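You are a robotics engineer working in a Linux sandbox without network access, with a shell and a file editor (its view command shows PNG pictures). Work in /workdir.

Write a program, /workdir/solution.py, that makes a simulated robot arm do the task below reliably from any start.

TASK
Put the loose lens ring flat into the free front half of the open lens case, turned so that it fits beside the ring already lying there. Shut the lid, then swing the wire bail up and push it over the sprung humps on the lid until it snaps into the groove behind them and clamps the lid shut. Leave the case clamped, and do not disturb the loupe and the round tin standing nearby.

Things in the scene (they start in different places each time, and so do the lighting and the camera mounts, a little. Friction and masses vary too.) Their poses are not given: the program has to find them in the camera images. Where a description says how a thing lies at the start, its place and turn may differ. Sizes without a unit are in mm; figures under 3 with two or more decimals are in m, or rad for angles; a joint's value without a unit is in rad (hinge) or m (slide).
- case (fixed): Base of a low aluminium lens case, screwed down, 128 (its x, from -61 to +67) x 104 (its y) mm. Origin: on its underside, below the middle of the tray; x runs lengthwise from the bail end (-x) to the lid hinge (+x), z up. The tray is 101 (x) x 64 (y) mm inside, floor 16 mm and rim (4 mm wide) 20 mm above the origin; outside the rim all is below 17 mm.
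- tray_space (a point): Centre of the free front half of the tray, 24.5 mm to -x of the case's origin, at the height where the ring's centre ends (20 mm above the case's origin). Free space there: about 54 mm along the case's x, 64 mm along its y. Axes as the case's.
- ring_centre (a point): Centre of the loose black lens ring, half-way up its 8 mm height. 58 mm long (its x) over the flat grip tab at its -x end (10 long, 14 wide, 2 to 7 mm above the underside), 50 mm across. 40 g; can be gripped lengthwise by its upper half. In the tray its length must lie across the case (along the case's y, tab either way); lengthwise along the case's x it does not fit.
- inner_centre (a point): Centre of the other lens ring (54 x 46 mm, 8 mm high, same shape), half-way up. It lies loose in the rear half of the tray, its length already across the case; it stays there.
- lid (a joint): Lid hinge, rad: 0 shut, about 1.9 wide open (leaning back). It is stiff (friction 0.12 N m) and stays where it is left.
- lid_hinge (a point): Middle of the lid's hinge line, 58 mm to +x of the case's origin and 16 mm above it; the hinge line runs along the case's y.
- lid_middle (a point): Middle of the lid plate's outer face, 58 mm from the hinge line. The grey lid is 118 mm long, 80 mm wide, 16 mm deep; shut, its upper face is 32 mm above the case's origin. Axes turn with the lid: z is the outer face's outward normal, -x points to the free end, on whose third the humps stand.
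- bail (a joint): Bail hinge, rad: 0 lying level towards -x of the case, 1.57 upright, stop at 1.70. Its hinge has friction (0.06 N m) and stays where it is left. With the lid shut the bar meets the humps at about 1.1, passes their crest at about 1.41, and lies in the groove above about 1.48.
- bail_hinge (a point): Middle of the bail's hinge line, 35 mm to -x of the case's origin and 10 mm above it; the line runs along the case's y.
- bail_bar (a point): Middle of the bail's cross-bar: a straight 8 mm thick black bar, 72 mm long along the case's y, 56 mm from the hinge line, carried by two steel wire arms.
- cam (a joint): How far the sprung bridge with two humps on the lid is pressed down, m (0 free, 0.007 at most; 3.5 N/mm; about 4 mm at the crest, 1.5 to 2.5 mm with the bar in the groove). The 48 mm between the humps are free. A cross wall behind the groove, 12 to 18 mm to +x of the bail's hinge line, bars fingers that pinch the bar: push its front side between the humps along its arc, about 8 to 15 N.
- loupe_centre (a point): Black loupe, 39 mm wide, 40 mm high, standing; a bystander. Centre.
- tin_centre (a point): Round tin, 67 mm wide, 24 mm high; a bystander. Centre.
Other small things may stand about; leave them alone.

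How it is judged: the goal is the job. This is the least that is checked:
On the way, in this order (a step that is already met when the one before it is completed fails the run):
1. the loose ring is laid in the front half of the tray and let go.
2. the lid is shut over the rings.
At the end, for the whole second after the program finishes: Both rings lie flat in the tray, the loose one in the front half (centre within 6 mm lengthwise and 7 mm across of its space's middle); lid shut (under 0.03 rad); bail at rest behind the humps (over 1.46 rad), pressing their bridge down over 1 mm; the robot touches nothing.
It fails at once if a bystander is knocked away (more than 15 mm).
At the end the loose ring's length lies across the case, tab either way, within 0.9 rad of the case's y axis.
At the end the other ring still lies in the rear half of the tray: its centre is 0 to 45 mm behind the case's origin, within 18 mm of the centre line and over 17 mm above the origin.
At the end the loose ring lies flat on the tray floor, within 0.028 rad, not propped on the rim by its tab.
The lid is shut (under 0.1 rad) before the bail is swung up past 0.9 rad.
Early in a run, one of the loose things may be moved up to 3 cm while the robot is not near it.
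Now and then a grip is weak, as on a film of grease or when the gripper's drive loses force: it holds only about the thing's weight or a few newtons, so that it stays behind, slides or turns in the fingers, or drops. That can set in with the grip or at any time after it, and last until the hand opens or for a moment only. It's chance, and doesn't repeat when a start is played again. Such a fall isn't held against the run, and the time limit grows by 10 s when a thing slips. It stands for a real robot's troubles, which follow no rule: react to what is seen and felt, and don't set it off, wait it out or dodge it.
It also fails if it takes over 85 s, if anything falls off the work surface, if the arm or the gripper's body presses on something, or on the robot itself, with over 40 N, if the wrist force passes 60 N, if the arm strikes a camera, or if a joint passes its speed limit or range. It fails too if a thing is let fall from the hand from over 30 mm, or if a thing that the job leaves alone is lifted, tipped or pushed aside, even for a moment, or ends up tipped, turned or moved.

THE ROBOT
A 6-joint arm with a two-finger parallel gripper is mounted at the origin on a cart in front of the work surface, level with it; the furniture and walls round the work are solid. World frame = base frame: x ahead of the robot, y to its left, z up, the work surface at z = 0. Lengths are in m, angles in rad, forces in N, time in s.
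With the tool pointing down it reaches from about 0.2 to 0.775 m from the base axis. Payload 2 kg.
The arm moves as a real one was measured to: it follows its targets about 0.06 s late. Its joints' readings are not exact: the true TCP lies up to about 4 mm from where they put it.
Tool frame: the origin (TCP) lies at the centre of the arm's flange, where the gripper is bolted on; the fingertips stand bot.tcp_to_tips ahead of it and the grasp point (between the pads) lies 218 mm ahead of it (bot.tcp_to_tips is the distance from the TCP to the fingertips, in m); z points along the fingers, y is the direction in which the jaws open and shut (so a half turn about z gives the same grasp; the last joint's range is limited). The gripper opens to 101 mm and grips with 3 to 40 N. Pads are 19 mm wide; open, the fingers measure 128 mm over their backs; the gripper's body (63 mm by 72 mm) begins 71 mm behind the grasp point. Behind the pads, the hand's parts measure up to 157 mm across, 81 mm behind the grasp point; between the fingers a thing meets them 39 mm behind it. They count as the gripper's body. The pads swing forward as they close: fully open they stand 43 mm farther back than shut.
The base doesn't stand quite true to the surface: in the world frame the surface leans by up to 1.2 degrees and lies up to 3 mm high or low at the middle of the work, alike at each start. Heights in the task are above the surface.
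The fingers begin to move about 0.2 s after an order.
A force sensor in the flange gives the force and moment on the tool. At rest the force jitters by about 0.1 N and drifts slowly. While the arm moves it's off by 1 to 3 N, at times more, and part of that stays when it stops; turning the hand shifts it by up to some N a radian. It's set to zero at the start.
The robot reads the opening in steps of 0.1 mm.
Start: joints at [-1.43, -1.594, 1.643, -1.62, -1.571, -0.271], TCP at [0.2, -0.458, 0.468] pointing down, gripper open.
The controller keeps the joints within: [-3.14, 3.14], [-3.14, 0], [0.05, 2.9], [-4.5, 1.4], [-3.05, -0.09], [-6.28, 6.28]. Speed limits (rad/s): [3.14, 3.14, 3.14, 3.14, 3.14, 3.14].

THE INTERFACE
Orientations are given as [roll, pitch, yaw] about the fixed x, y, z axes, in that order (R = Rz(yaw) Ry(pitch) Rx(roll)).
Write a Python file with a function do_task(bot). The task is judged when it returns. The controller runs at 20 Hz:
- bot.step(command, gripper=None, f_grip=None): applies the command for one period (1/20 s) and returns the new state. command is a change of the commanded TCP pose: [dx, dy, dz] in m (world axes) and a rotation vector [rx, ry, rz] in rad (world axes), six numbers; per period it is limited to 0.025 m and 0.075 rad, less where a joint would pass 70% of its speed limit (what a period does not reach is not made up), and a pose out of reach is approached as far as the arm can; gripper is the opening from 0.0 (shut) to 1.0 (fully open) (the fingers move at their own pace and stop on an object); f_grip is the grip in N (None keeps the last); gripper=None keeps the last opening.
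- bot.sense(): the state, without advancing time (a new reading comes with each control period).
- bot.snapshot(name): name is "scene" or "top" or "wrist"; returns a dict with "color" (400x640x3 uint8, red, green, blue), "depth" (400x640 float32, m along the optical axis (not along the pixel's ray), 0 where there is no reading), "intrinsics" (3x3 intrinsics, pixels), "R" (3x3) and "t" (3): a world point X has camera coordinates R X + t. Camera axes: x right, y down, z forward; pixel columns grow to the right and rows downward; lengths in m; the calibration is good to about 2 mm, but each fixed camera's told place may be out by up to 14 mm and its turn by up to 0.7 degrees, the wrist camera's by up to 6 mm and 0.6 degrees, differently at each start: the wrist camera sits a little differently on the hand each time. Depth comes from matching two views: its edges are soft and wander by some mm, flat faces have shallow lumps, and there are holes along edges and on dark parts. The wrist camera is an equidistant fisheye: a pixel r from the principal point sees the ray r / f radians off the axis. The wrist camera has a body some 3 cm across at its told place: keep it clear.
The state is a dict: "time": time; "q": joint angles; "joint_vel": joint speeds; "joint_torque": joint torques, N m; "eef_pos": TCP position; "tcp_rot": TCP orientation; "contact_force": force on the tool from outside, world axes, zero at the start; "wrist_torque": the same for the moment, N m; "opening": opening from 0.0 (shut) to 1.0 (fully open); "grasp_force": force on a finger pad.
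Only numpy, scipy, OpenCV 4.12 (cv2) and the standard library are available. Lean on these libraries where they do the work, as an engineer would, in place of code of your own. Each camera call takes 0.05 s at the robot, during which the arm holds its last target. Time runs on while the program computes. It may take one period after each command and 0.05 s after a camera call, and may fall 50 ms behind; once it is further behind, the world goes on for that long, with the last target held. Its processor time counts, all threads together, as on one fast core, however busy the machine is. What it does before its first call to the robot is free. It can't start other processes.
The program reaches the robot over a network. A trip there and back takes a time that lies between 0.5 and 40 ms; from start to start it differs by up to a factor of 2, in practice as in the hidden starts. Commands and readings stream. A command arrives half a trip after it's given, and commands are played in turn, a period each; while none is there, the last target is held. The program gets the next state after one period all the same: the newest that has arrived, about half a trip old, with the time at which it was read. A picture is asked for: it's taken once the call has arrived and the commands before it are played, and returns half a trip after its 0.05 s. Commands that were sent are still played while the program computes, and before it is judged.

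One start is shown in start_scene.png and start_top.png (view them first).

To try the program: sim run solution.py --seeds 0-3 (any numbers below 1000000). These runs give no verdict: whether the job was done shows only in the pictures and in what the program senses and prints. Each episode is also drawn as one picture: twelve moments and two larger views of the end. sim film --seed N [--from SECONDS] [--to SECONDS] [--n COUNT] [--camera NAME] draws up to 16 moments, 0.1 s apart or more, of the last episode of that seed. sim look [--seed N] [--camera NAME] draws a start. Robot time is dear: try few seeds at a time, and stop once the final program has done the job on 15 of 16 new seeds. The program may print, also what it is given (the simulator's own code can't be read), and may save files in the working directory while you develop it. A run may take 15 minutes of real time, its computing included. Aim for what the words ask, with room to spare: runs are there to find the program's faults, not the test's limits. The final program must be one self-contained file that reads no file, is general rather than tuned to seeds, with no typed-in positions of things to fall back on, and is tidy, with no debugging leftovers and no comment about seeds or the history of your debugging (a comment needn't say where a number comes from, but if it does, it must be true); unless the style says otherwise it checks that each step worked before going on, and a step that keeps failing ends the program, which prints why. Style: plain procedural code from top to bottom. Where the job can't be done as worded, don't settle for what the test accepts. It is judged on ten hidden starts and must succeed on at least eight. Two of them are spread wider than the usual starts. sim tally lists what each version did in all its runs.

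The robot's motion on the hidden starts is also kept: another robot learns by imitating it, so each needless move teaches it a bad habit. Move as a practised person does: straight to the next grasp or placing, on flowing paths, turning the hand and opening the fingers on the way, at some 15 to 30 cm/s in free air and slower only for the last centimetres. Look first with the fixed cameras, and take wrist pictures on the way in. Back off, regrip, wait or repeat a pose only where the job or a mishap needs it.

View /workdir/start_scene.png

View /workdir/start_top.png

```bash
cd /workdir; ls -la; sim --help; sim run --help; sim look --help; sim film --help; nproc; python3 -c "import matplotlib; print('mpl')"
```

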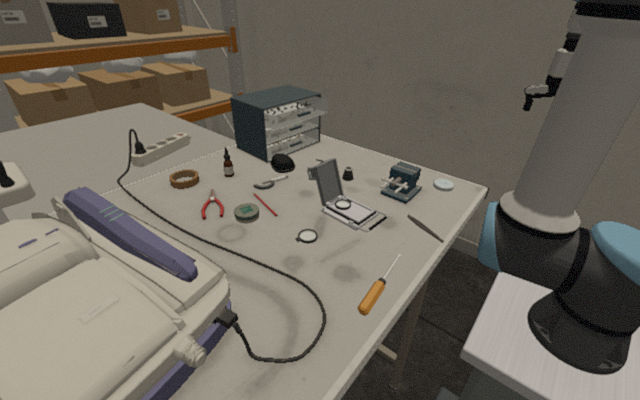

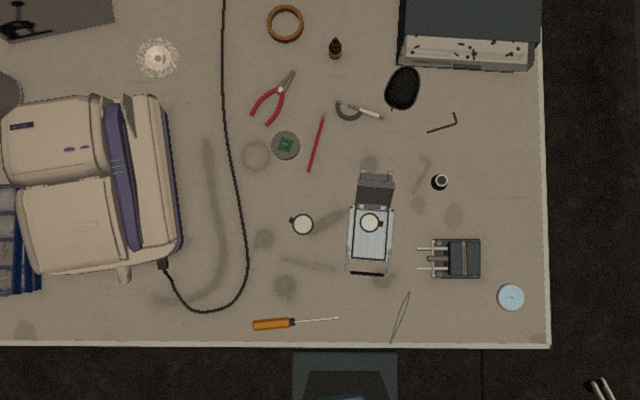

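```text
total 880
drwxr-xr-x  3 agent agent   4096 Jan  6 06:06 .
drwxr-xr-x 23 root  root    4096 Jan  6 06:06 ..
drwxr-xr-x  2 agent agent   4096 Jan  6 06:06 pics
-rw-r--r--  1 agent agent 439455 Jan  1  1970 start_scene.png
-rw-r--r--  1 agent agent 445246 Jan  1  1970 start_top.png
usage: sim [-h] {run,look,film,tally} ...

positional arguments:
  {run,look,film,tally}

options:
  -h, --help            show this help message and exit
usage: sim run [-h] [--seeds SEEDS] [--film] program

positional arguments:
  program

options:
  -h, --help     show this help message and exit
  --seeds SEEDS
  --film
usage: sim look [-h] [--seed SEED] [--camera CAMERA]

options:
  -h, --help       show this help message and exit
  --seed SEED
  --camera CAMERA
usage: sim film [-h] [--seed SEED] [--from START] [--to STOP] [--n N]
                [--camera CAMERA]

options:
  -h, --help       show this help message and exit
  --seed SEED
  --from START
  --to STOP
  --n N
  --camera CAMERA
4
Traceback (most recent call last):
  File "<string>", line 1, in <module>
    import matplotlib; print('mpl')
    ^^^^^^^^^^^^^^^^^
ModuleNotFoundError: No module named 'matplotlib'
```

```bash
cd /workdir; mkdir -p data; cat > probe.py <<'E'
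import numpy as np, pickle, time, os
def do_task(bot):
    s=bot.sense(); print(s, bot.tcp_to_tips, [a for a in dir(bot) if a[0]!='_'])
    d={n:bot.snapshot(n) for n in ("top","scene","wrist")}
    d['s']=s
    for n in ("top","scene","wrist"): print(n,{k:v for k,v in d[n].items() if k not in('color','depth')})
    k=len(os.listdir('/workdir/data'))
    pickle.dump(d,open('/workdir/data/p%d.pkl'%k,'wb'))
E
sim run probe.py --seeds 0-5; ls data pics; sim tally
```

```text
seed 0: ran (1.57 s)
  peaks (forces smoothed over 0.04 s; joint_speed as a share of its limit): {'wrist_N': 0.02, 'joint_speed': 0.0}
  printed:
    {'time': 0.0, 'q': array([-1.430304, -1.5939  ,  1.6434  , -1.6203  , -1.5708  , -0.271308]), 'joint_vel': array([ 1.35485965e-04, -1.07661901e-04, -7.80849376e-04, -6.47878440e-04,
           -8.91555059e-04,  8.97247481e-05]), 'joint_torque': array([ 5.39427423e-01, -2.19225182e+01, -2.24690378e+01, -2.37348005e+00,
            2.39877753e-02,  1.57538615e-03]), 'eef_pos': array([ 0.20013239, -0.45819185,  0.46849387]), 'tcp_rot': array([ 3.14158813e+00, -2.55445470e-06, -1.15899600e+00]), 'contact_force': array([0., 0., 0.]), 'wrist_torque': array([-2.77024004e-05, -3.89781624e-04,  2.35782958e-04]), 'grasp_force': 0.0, 'opening': 1.0005357142857143} 0.2335 ['MotionError', 'sense', 'snapshot', 'step', 'tcp_to_tips']
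    top {'intrinsics': array([[596.01690684,   0.        , 325.20603846],
           [  0.        , 596.01690684, 205.25861949],
           [  0.        ,   0.        ,   1.        ]]), 'R': array([[-0.00290353, -0.99986533,  0.01615235],
           [-0.99677869,  0.00159921, -0.08018536],
           [ 0.08014873, -0.01633314, -0.99664909]]), 't': array([0.06044507, 0.61124934, 1.34138192])}
    scene {'intrinsics': array([[323.51546718,   0.        , 319.92565987],
           [  0.        , 323.51546718, 199.93682694],
           [  0.        ,   0.        ,   1.        ]]), 'R': array([[-0.78717649, -0.61671893, -0.00330772],
           [-0.32277185,  0.41654243, -0.84988866],
           [ 0.52552023, -0.66794473, -0.52695192]]), 't': array([0.46206382, 0.23255276, 0.58803402])}
    wrist {'intrinsics': array([[352.47595553,   0.        , 319.33930174],
           [  0.        , 352.47595553, 197.90270953],
           [  0.        ,   0.        ,   1.        ]]), 'R': array([[-9.16793328e-01, -3.99361637e-01, -5.26530373e-04],
           [-3.61836105e-01,  8.30088549e-01,  4.24296633e-01],
           [-1.69010731e-01,  3.89182840e-01, -9.05523103e-01]]), 't': array([-0.01358043,  0.36773168,  0.6221612 ])}
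seed 1: ran (1.55 s)
  peaks (forces smoothed over 0.04 s; joint_speed as a share of its limit): {'wrist_N': 0.02, 'joint_speed': 0.0}
  printed:
    {'time': 0.0, 'q': array([-1.430304, -1.5939  ,  1.6434  , -1.6203  , -1.5708  , -0.271296]), 'joint_vel': array([-0.00028866,  0.00019133, -0.00069039, -0.00041813,  0.00028872,
            0.00062491]), 'joint_torque': array([ 5.40273219e-01, -2.19276327e+01, -2.24671074e+01, -2.37290082e+00,
            2.82977608e-02,  3.64735371e-03]), 'eef_pos': array([ 0.20013239, -0.45819185,  0.46849387]), 'tcp_rot': array([ 3.14158813e+00, -2.55450898e-06, -1.15900800e+00]), 'contact_force': array([0., 0., 0.]), 'wrist_torque': array([0.00451779, 0.00301169, 0.00170235]), 'grasp_force': 0.0, 'opening': 1.0005357142857143} 0.2335 ['MotionError', 'sense', 'snapshot', 'step', 'tcp_to_tips']
    top {'intrinsics': array([[596.01690684,   0.        , 325.20603846],
           [  0.        , 596.01690684, 205.25861949],
           [  0.        ,   0.        ,   1.        ]]), 'R': array([[-0.01888405, -0.99970567,  0.01523012],
           [-0.99823493,  0.01799403, -0.0565972 ],
           [ 0.05630649, -0.01627202, -0.99828092]]), 't': array([0.06186878, 0.56727787, 1.34548937])}
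    scene {'intrinsics': array([[323.51546718,   0.        , 319.92565987],
           [  0.        , 323.51546718, 199.93682694],
           [  0.        ,   0.        ,   1.        ]]), 'R': array([[-0.75168235, -0.65941472,  0.01207775],
           [-0.35560666,  0.38980567, -0.84946774],
           [ 0.55544356, -0.64282484, -0.52750231]]), 't': array([0.50281014, 0.24631296, 0.56930867])}
    wrist {'intrinsics': array([[352.47595553,   0.        , 319.33930174],
           [  0.        , 352.47595553, 197.90270953],
           [  0.        ,   0.        ,   1.        ]]), 'R': array([[-9.16793394e-01, -3.99361484e-01, -5.26509106e-04],
           [-3.61835905e-01,  8.30088492e-01,  4.24296916e-01],
           [-1.69010797e-01,  3.89183120e-01, -9.05522970e-01]]), 't': array([-0.01357261,  0.36773294,  0.62215871])}
seed 2: ran (1.52 s)
  peaks (forces smoothed over 0.04 s; joint_speed as a share of its limit): {'wrist_N': 0.02, 'joint_speed': 0.0}
  printed:
    {'time': 0.0, 'q': array([-1.430292, -1.5939  ,  1.6434  , -1.6203  , -1.5708  , -0.271296]), 'joint_vel': array([-3.65152296e-04, -1.91614289e-04,  2.23424754e-04, -1.71304476e-04,
           -8.47594311e-06, -3.61279457e-04]), 'joint_torque': array([ 5.39441435e-01, -2.19310707e+01, -2.24691903e+01, -2.37355780e+00,
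            2.43416830e-02, -2.79426166e-03]), 'eef_pos': array([ 0.20013788, -0.45818945,  0.46849387]), 'tcp_rot': array([ 3.14158813e+00, -2.55450898e-06, -1.15899600e+00]), 'contact_force': array([0., 0., 0.]), 'wrist_torque': array([-6.93532124e-05,  6.56336280e-04,  4.94938891e-04]), 'grasp_force': 0.0, 'opening': 1.0005357142857143} 0.2335 ['MotionError', 'sense', 'snapshot', 'step', 'tcp_to_tips']
    top {'intrinsics': array([[596.01690684,   0.        , 325.20603846],
           [  0.        , 596.01690684, 205.25861949],
           [  0.        ,   0.        ,   1.        ]]), 'R': array([[-0.0305991 , -0.99950214,  0.00769206],
           [-0.9962366 ,  0.02987295, -0.08136487],
           [ 0.08109458, -0.0101528 , -0.9966547 ]]), 't': array([0.06671581, 0.59669342, 1.36894253])}
    scene {'intrinsics': array([[323.51546718,   0.        , 319.92565987],
           [  0.        , 323.51546718, 199.93682694],
           [  0.        ,   0.        ,   1.        ]]), 'R': array([[-0.76253782, -0.64670865,  0.0174355 ],
           [-0.35678877,  0.39790458, -0.84520632],
           [ 0.53966457, -0.65072257, -0.53415567]]), 't': array([0.46419179, 0.24094568, 0.58811852])}
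    wrist {'intrinsics': array([[352.47595553,   0.        , 319.33930174],
           [  0.        , 352.47595553, 197.90270953],
           [  0.        ,   0.        ,   1.        ]]), 'R': array([[-9.16793268e-01, -3.99361775e-01, -5.26559946e-04],
           [-3.61836245e-01,  8.30088498e-01,  4.24296614e-01],
           [-1.69010758e-01,  3.89182808e-01, -9.05523112e-01]]), 't': array([-0.01356873,  0.36773266,  0.62215767])}
seed 3: ran (1.55 s)
  peaks (forces smoothed over 0.04 s; joint_speed as a share of its limit): {'wrist_N': 0.02, 'joint_speed': 0.0}
  printed:
    {'time': 0.0, 'q': array([-1.430304, -1.5939  ,  1.6434  , -1.6203  , -1.5708  , -0.271296]), 'joint_vel': array([-4.66162792e-04,  3.89670096e-04, -9.94940714e-05, -4.92095382e-05,
           -5.01296097e-04, -2.17241802e-04]), 'joint_torque': array([ 5.36177008e-01, -2.19368470e+01, -2.24700689e+01, -2.36918204e+00,
            2.61821956e-02, -5.44065284e-04]), 'eef_pos': array([ 0.20013239, -0.45819185,  0.46849387]), 'tcp_rot': array([ 3.14158813e+00, -2.55450898e-06, -1.15900800e+00]), 'contact_force': array([0., 0., 0.]), 'wrist_torque': array([-0.00355661,  0.00055706,  0.00271129]), 'grasp_force': 0.0, 'opening': 1.0005357142857143} 0.2335 ['MotionError', 'sense', 'snapshot', 'step', 'tcp_to_tips']
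    top {'intrinsics': array([[596.01690684,   0.        , 325.20603846],
           [  0.        , 596.01690684, 205.25861949],
           [  0.        ,   0.        ,   1.        ]]), 'R': array([[-0.01206236, -0.99979738,  0.01611487],
           [-0.99789368,  0.01100896, -0.06392964],
           [ 0.06373928, -0.01685206, -0.99782429]]), 't': array([0.04609142, 0.58780954, 1.37158699])}
    scene {'intrinsics': array([[323.51546718,   0.        , 319.92565987],
           [  0.        , 323.51546718, 199.93682694],
           [  0.        ,   0.        ,   1.        ]]), 'R': array([[-0.74779341, -0.66271735,  0.04013388],
           [-0.37321324,  0.36959123, -0.850949  ],
           [ 0.54910553, -0.65131255, -0.52371278]]), 't': array([0.47815171, 0.26586737, 0.58644832])}
    wrist {'intrinsics': array([[352.47595553,   0.        , 319.33930174],
           [  0.        , 352.47595553, 197.90270953],
           [  0.        ,   0.        ,   1.        ]]), 'R': array([[-9.16793394e-01, -3.99361484e-01, -5.26509106e-04],
           [-3.61835905e-01,  8.30088492e-01,  4.24296916e-01],
           [-1.69010797e-01,  3.89183120e-01, -9.05522970e-01]]), 't': array([-0.0135774 ,  0.36773403,  0.62215979])}
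seed 4: ran (1.52 s)
  peaks (forces smoothed over 0.04 s; joint_speed as a share of its limit): {'wrist_N': 0.02, 'joint_speed': 0.0}
  printed:
    {'time': 0.0, 'q': array([-1.430304, -1.5939  ,  1.6434  , -1.6203  , -1.5708  , -0.271296]), 'joint_vel': array([-0.00023826,  0.00022845, -0.00034108, -0.00066639, -0.00066322,
            0.00023563]), 'joint_torque': array([ 5.38761235e-01, -2.19340969e+01, -2.24700864e+01, -2.37201109e+00,
            2.08535903e-02, -2.11907416e-03]), 'eef_pos': array([ 0.20013239, -0.45819185,  0.46849387]), 'tcp_rot': array([ 3.14158813e+00, -2.55450898e-06, -1.15900800e+00]), 'contact_force': array([0., 0., 0.]), 'wrist_torque': array([ 0.00063091, -0.00118002,  0.00552191]), 'grasp_force': 0.0, 'opening': 1.0005357142857143} 0.2335 ['MotionError', 'sense', 'snapshot', 'step', 'tcp_to_tips']
    top {'intrinsics': array([[596.01690684,   0.        , 325.20603846],
           [  0.        , 596.01690684, 205.25861949],
           [  0.        ,   0.        ,   1.        ]]), 'R': array([[-0.03743528, -0.99912272,  0.0187723 ],
           [-0.99580305,  0.03572775, -0.08426039],
           [ 0.08351578, -0.02184783, -0.99626693]]), 't': array([0.06427211, 0.60569953, 1.32246129])}
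    scene {'intrinsics': array([[323.51546718,   0.        , 319.92565987],
           [  0.        , 323.51546718, 199.93682694],
           [  0.        ,   0.        ,   1.        ]]), 'R': array([[-0.76472278, -0.64362653,  0.03072392],
           [-0.36701915,  0.39589045, -0.84176463],
           [ 0.52961874, -0.65499286, -0.53896971]]), 't': array([0.48333767, 0.25782502, 0.61201755])}
    wrist {'intrinsics': array([[352.47595553,   0.        , 319.33930174],
           [  0.        , 352.47595553, 197.90270953],
           [  0.        ,   0.        ,   1.        ]]), 'R': array([[-9.16793268e-01, -3.99361775e-01, -5.26559946e-04],
           [-3.61836245e-01,  8.30088498e-01,  4.24296614e-01],
           [-1.69010758e-01,  3.89182808e-01, -9.05523112e-01]]), 't': array([-0.01357042,  0.36773279,  0.62215811])}
seed 5: ran (1.55 s)
  peaks (forces smoothed over 0.04 s; joint_speed as a share of its limit): {'wrist_N': 0.02, 'joint_speed': 0.0}
  printed:
    {'time': 0.0, 'q': array([-1.430304, -1.5939  ,  1.6434  , -1.6203  , -1.5708  , -0.271296]), 'joint_vel': array([-4.56111171e-06,  7.30534833e-04, -4.65646106e-04, -9.40046838e-04,
           -1.91090654e-04,  8.00809652e-05]), 'joint_torque': array([ 5.39147032e-01, -2.19412454e+01, -2.24739930e+01, -2.37021340e+00,
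            1.98067682e-02,  1.83109658e-03]), 'eef_pos': array([ 0.20013239, -0.45819185,  0.46849387]), 'tcp_rot': array([ 3.14158813e+00, -2.55450898e-06, -1.15900800e+00]), 'contact_force': array([0., 0., 0.]), 'wrist_torque': array([-0.00531424, -0.00186908, -0.00045338]), 'grasp_force': 0.0, 'opening': 1.0005357142857143} 0.2335 ['MotionError', 'sense', 'snapshot', 'step', 'tcp_to_tips']
    top {'intrinsics': array([[596.01690684,   0.        , 325.20603846],
           [  0.        , 596.01690684, 205.25861949],
           [  0.        ,   0.        ,   1.        ]]), 'R': array([[-0.02550777, -0.9995256 ,  0.01726078],
           [-0.99547979,  0.02381684, -0.09193883],
           [ 0.09148412, -0.01952791, -0.99561504]]), 't': array([0.05789692, 0.59651724, 1.35353811])}
    scene {'intrinsics': array([[323.51546718,   0.        , 319.92565987],
           [  0.        , 323.51546718, 199.93682694],
           [  0.        ,   0.        ,   1.        ]]), 'R': array([[-0.75105118, -0.66008971,  0.01427214],
           [-0.3335302 ,  0.36065836, -0.8710242 ],
           [ 0.56980675, -0.65894395, -0.49103274]]), 't': array([0.50209032, 0.26691258, 0.57483041])}
    wrist {'intrinsics': array([[352.47595553,   0.        , 319.33930174],
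           [  0.        , 352.47595553, 197.90270953],
           [  0.        ,   0.        ,   1.        ]]), 'R': array([[-9.16793394e-01, -3.99361484e-01, -5.26509106e-04],
           [-3.61835905e-01,  8.30088492e-01,  4.24296916e-01],
           [-1.69010797e-01,  3.89183120e-01, -9.05522970e-01]]), 't': array([-0.01357394,  0.36773201,  0.6221593 ])}
6 run
data:
p0.pkl
p1.pkl
p2.pkl
p3.pkl
p4.pkl
p5.pkl

pics:
version 1, probe.py: 6 runs, on seeds 0-5; peak wrist force 0 N, highest fall 0 mm, largest shift of a thing to be left alone 0 mm
The program as it stands hasn't run.
```

```bash
cd /workdir; cat > v.py <<'E'
import pickle,cv2,numpy as np
D=[pickle.load(open(f'data/p{i}.pkl','rb')) for i in range(6)]
def grid(ims,n): return np.vstack([np.hstack(ims[i:i+n]) for i in range(0,len(ims),n)])
cv2.imwrite('a.png',grid([d['top']['color'][...,::-1] for d in D],2))
cv2.imwrite('b.png',grid([d['scene']['color'][...,::-1] for d in D],2))
def hz(c):
    K=c['intrinsics'];v,u=np.mgrid[:400,:640];z=c['depth']
    P=np.stack([(u-K[0,2])/K[0,0]*z,(v-K[1,2])/K[1,1]*z,z],-1)
    W=(P-c['t'])@c['R'];h=W[...,2]
    im=cv2.applyColorMap(np.clip((h+.02)/.08*255,0,255).astype('u1'),cv2.COLORMAP_TURBO);im[z==0]=0;return im
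cv2.imwrite('c.png',grid([hz(d['top']) for d in D],2))
cv2.imwrite('d.png',D[0]['wrist']['color'][...,::-1])
E
python3 v.py; sim look --seed 0; sim look --camera foo
```

View /workdir/a.png

View /workdir/b.png

View /workdir/c.png

View /workdir/d.png

```text
picture: /workdir/pics/look_1.png
refused: cameras: scene, top, wrist
```

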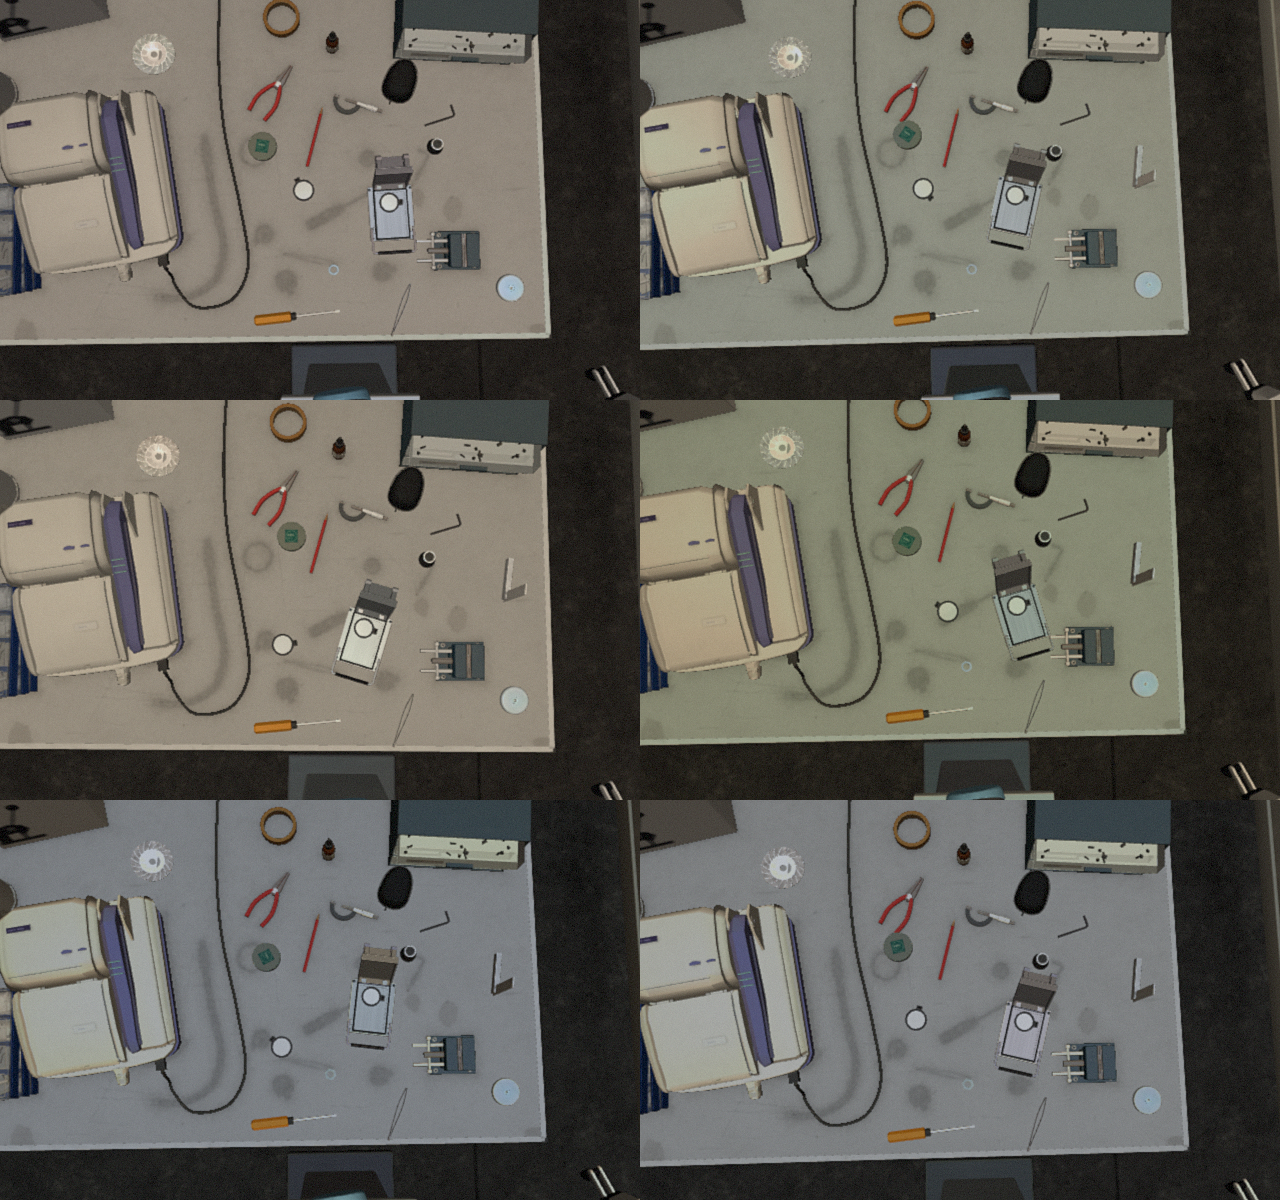

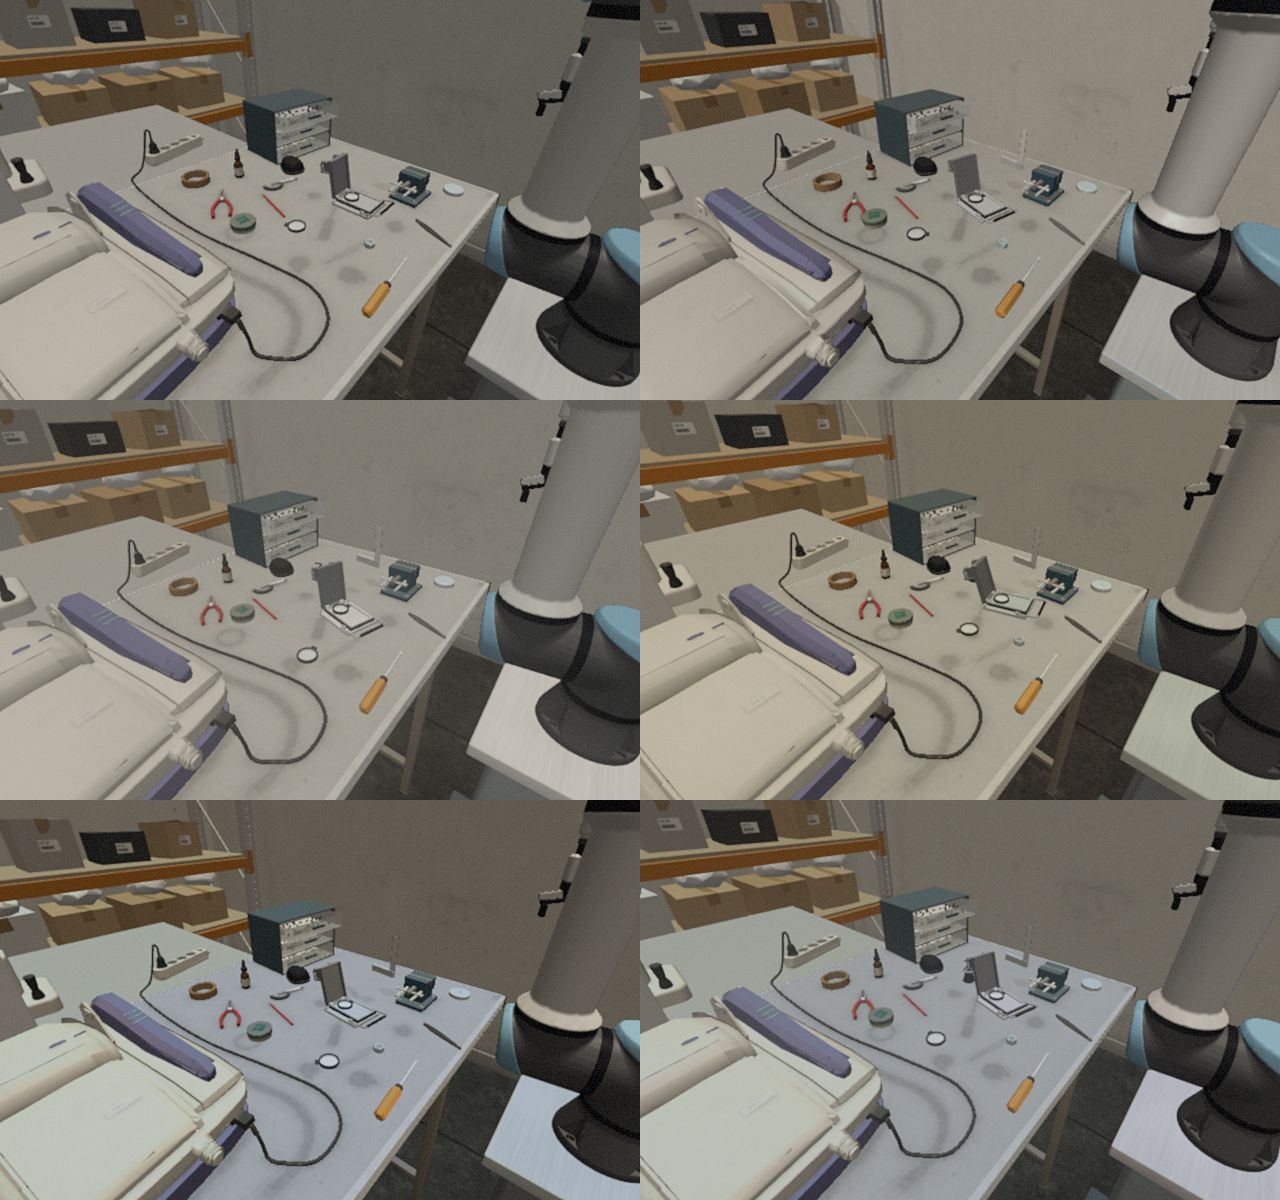

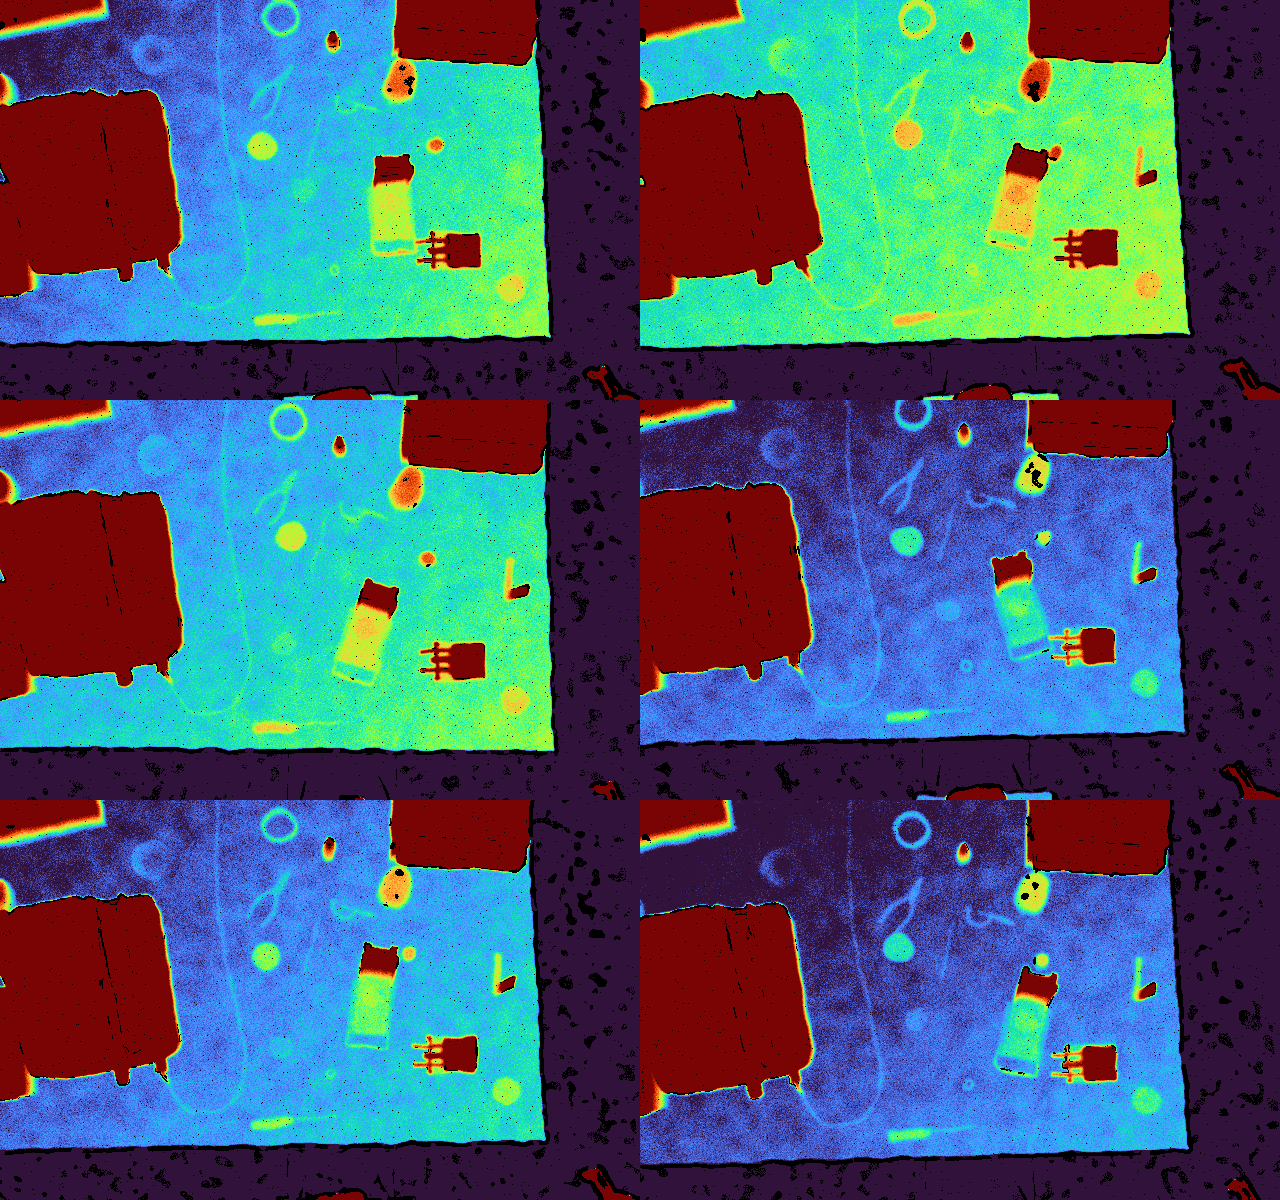

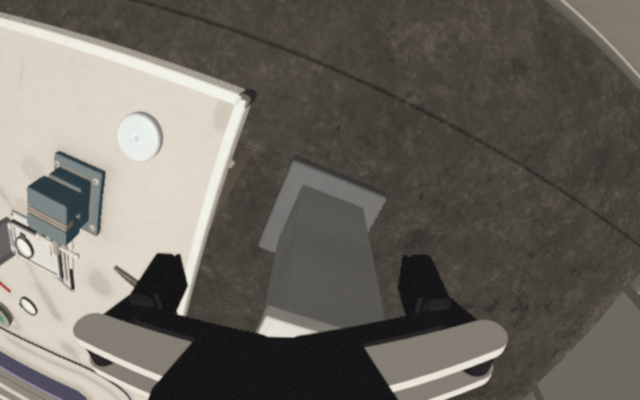

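```bash
cd /workdir; cat > v2.py <<'E'
import pickle,cv2,numpy as np
from scipy.spatial.transform import Rotation as Ro
np.set_printoptions(precision=4,suppress=True)
D=[pickle.load(open(f'data/p{i}.pkl','rb')) for i in range(6)]
d=D[0];s=d['s'];Rt=Ro.from_euler('xyz',s['tcp_rot']).as_matrix();c=d['wrist']
print(Rt.T@(-c['R'].T@c['t']-s['eef_pos']));print(Rt.T@c['R'].T)
for n in('top','scene'):
  for d in D: c=d[n];print(n,-c['R'].T@c['t'])
def grid(ims,n): return np.vstack([np.hstack(ims[i:i+n]) for i in range(0,len(ims),n)])
cv2.imwrite('a.png',grid([cv2.resize(d['top']['color'][120:300,250:490,::-1],None,fx=3,fy=3,interpolation=cv2.INTER_CUBIC) for d in D[:4]],2))
for d in D:
  c=d['top'];K=c['intrinsics']
  for u,v in[(390,210),(303,190)]:
    z=np.median(c['depth'][v-2:v+3,u-2:u+3]);print((np.array([(u-K[0,2])/K[0,0]*z,(v-K[1,2])/K[0,0]*z,z])-c['t'])@c['R'],end='')
  print()
E
python3 v2.py
```

View /workdir/a.png

View /workdir/pics/look_1.png

```text
[0.097  0.0144 0.0611]
[[-0.001  -0.9055 -0.4243]
 [ 1.     -0.0007 -0.0009]
 [ 0.0005 -0.4243  0.9055]]
top [0.4997 0.0627 1.4054]
top [0.4855 0.0628 1.4124]
top [0.5019 0.0814 1.3849]
top [0.4917 0.0735 1.3743]
top [0.4715 0.0701 1.4014]
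top [0.4951 0.0715 1.3674]
scene [0.1348 0.6006 0.5142]
scene [0.1225 0.587  0.5097]
scene [0.1298 0.5809 0.509 ]
scene [0.1493 0.6015 0.5035]
scene [0.1386 0.6139 0.5076]
scene [0.1401 0.6099 0.532 ]
[ 0.5751 -0.1108  0.0267][0.6255 0.0909 0.0082]
[ 0.5825 -0.1019  0.0285][0.6372 0.0998 0.0117]
[ 0.596  -0.0822  0.0827][0.6487 0.1103 0.0038]
[ 0.5551 -0.0973  0.0092][ 0.6065  0.1021 -0.0124]
[ 0.5846 -0.1091  0.0092][ 0.6382  0.0943 -0.0041]
[ 0.5928 -0.1063  0.0087][ 0.6483  0.0915 -0.0132]
```

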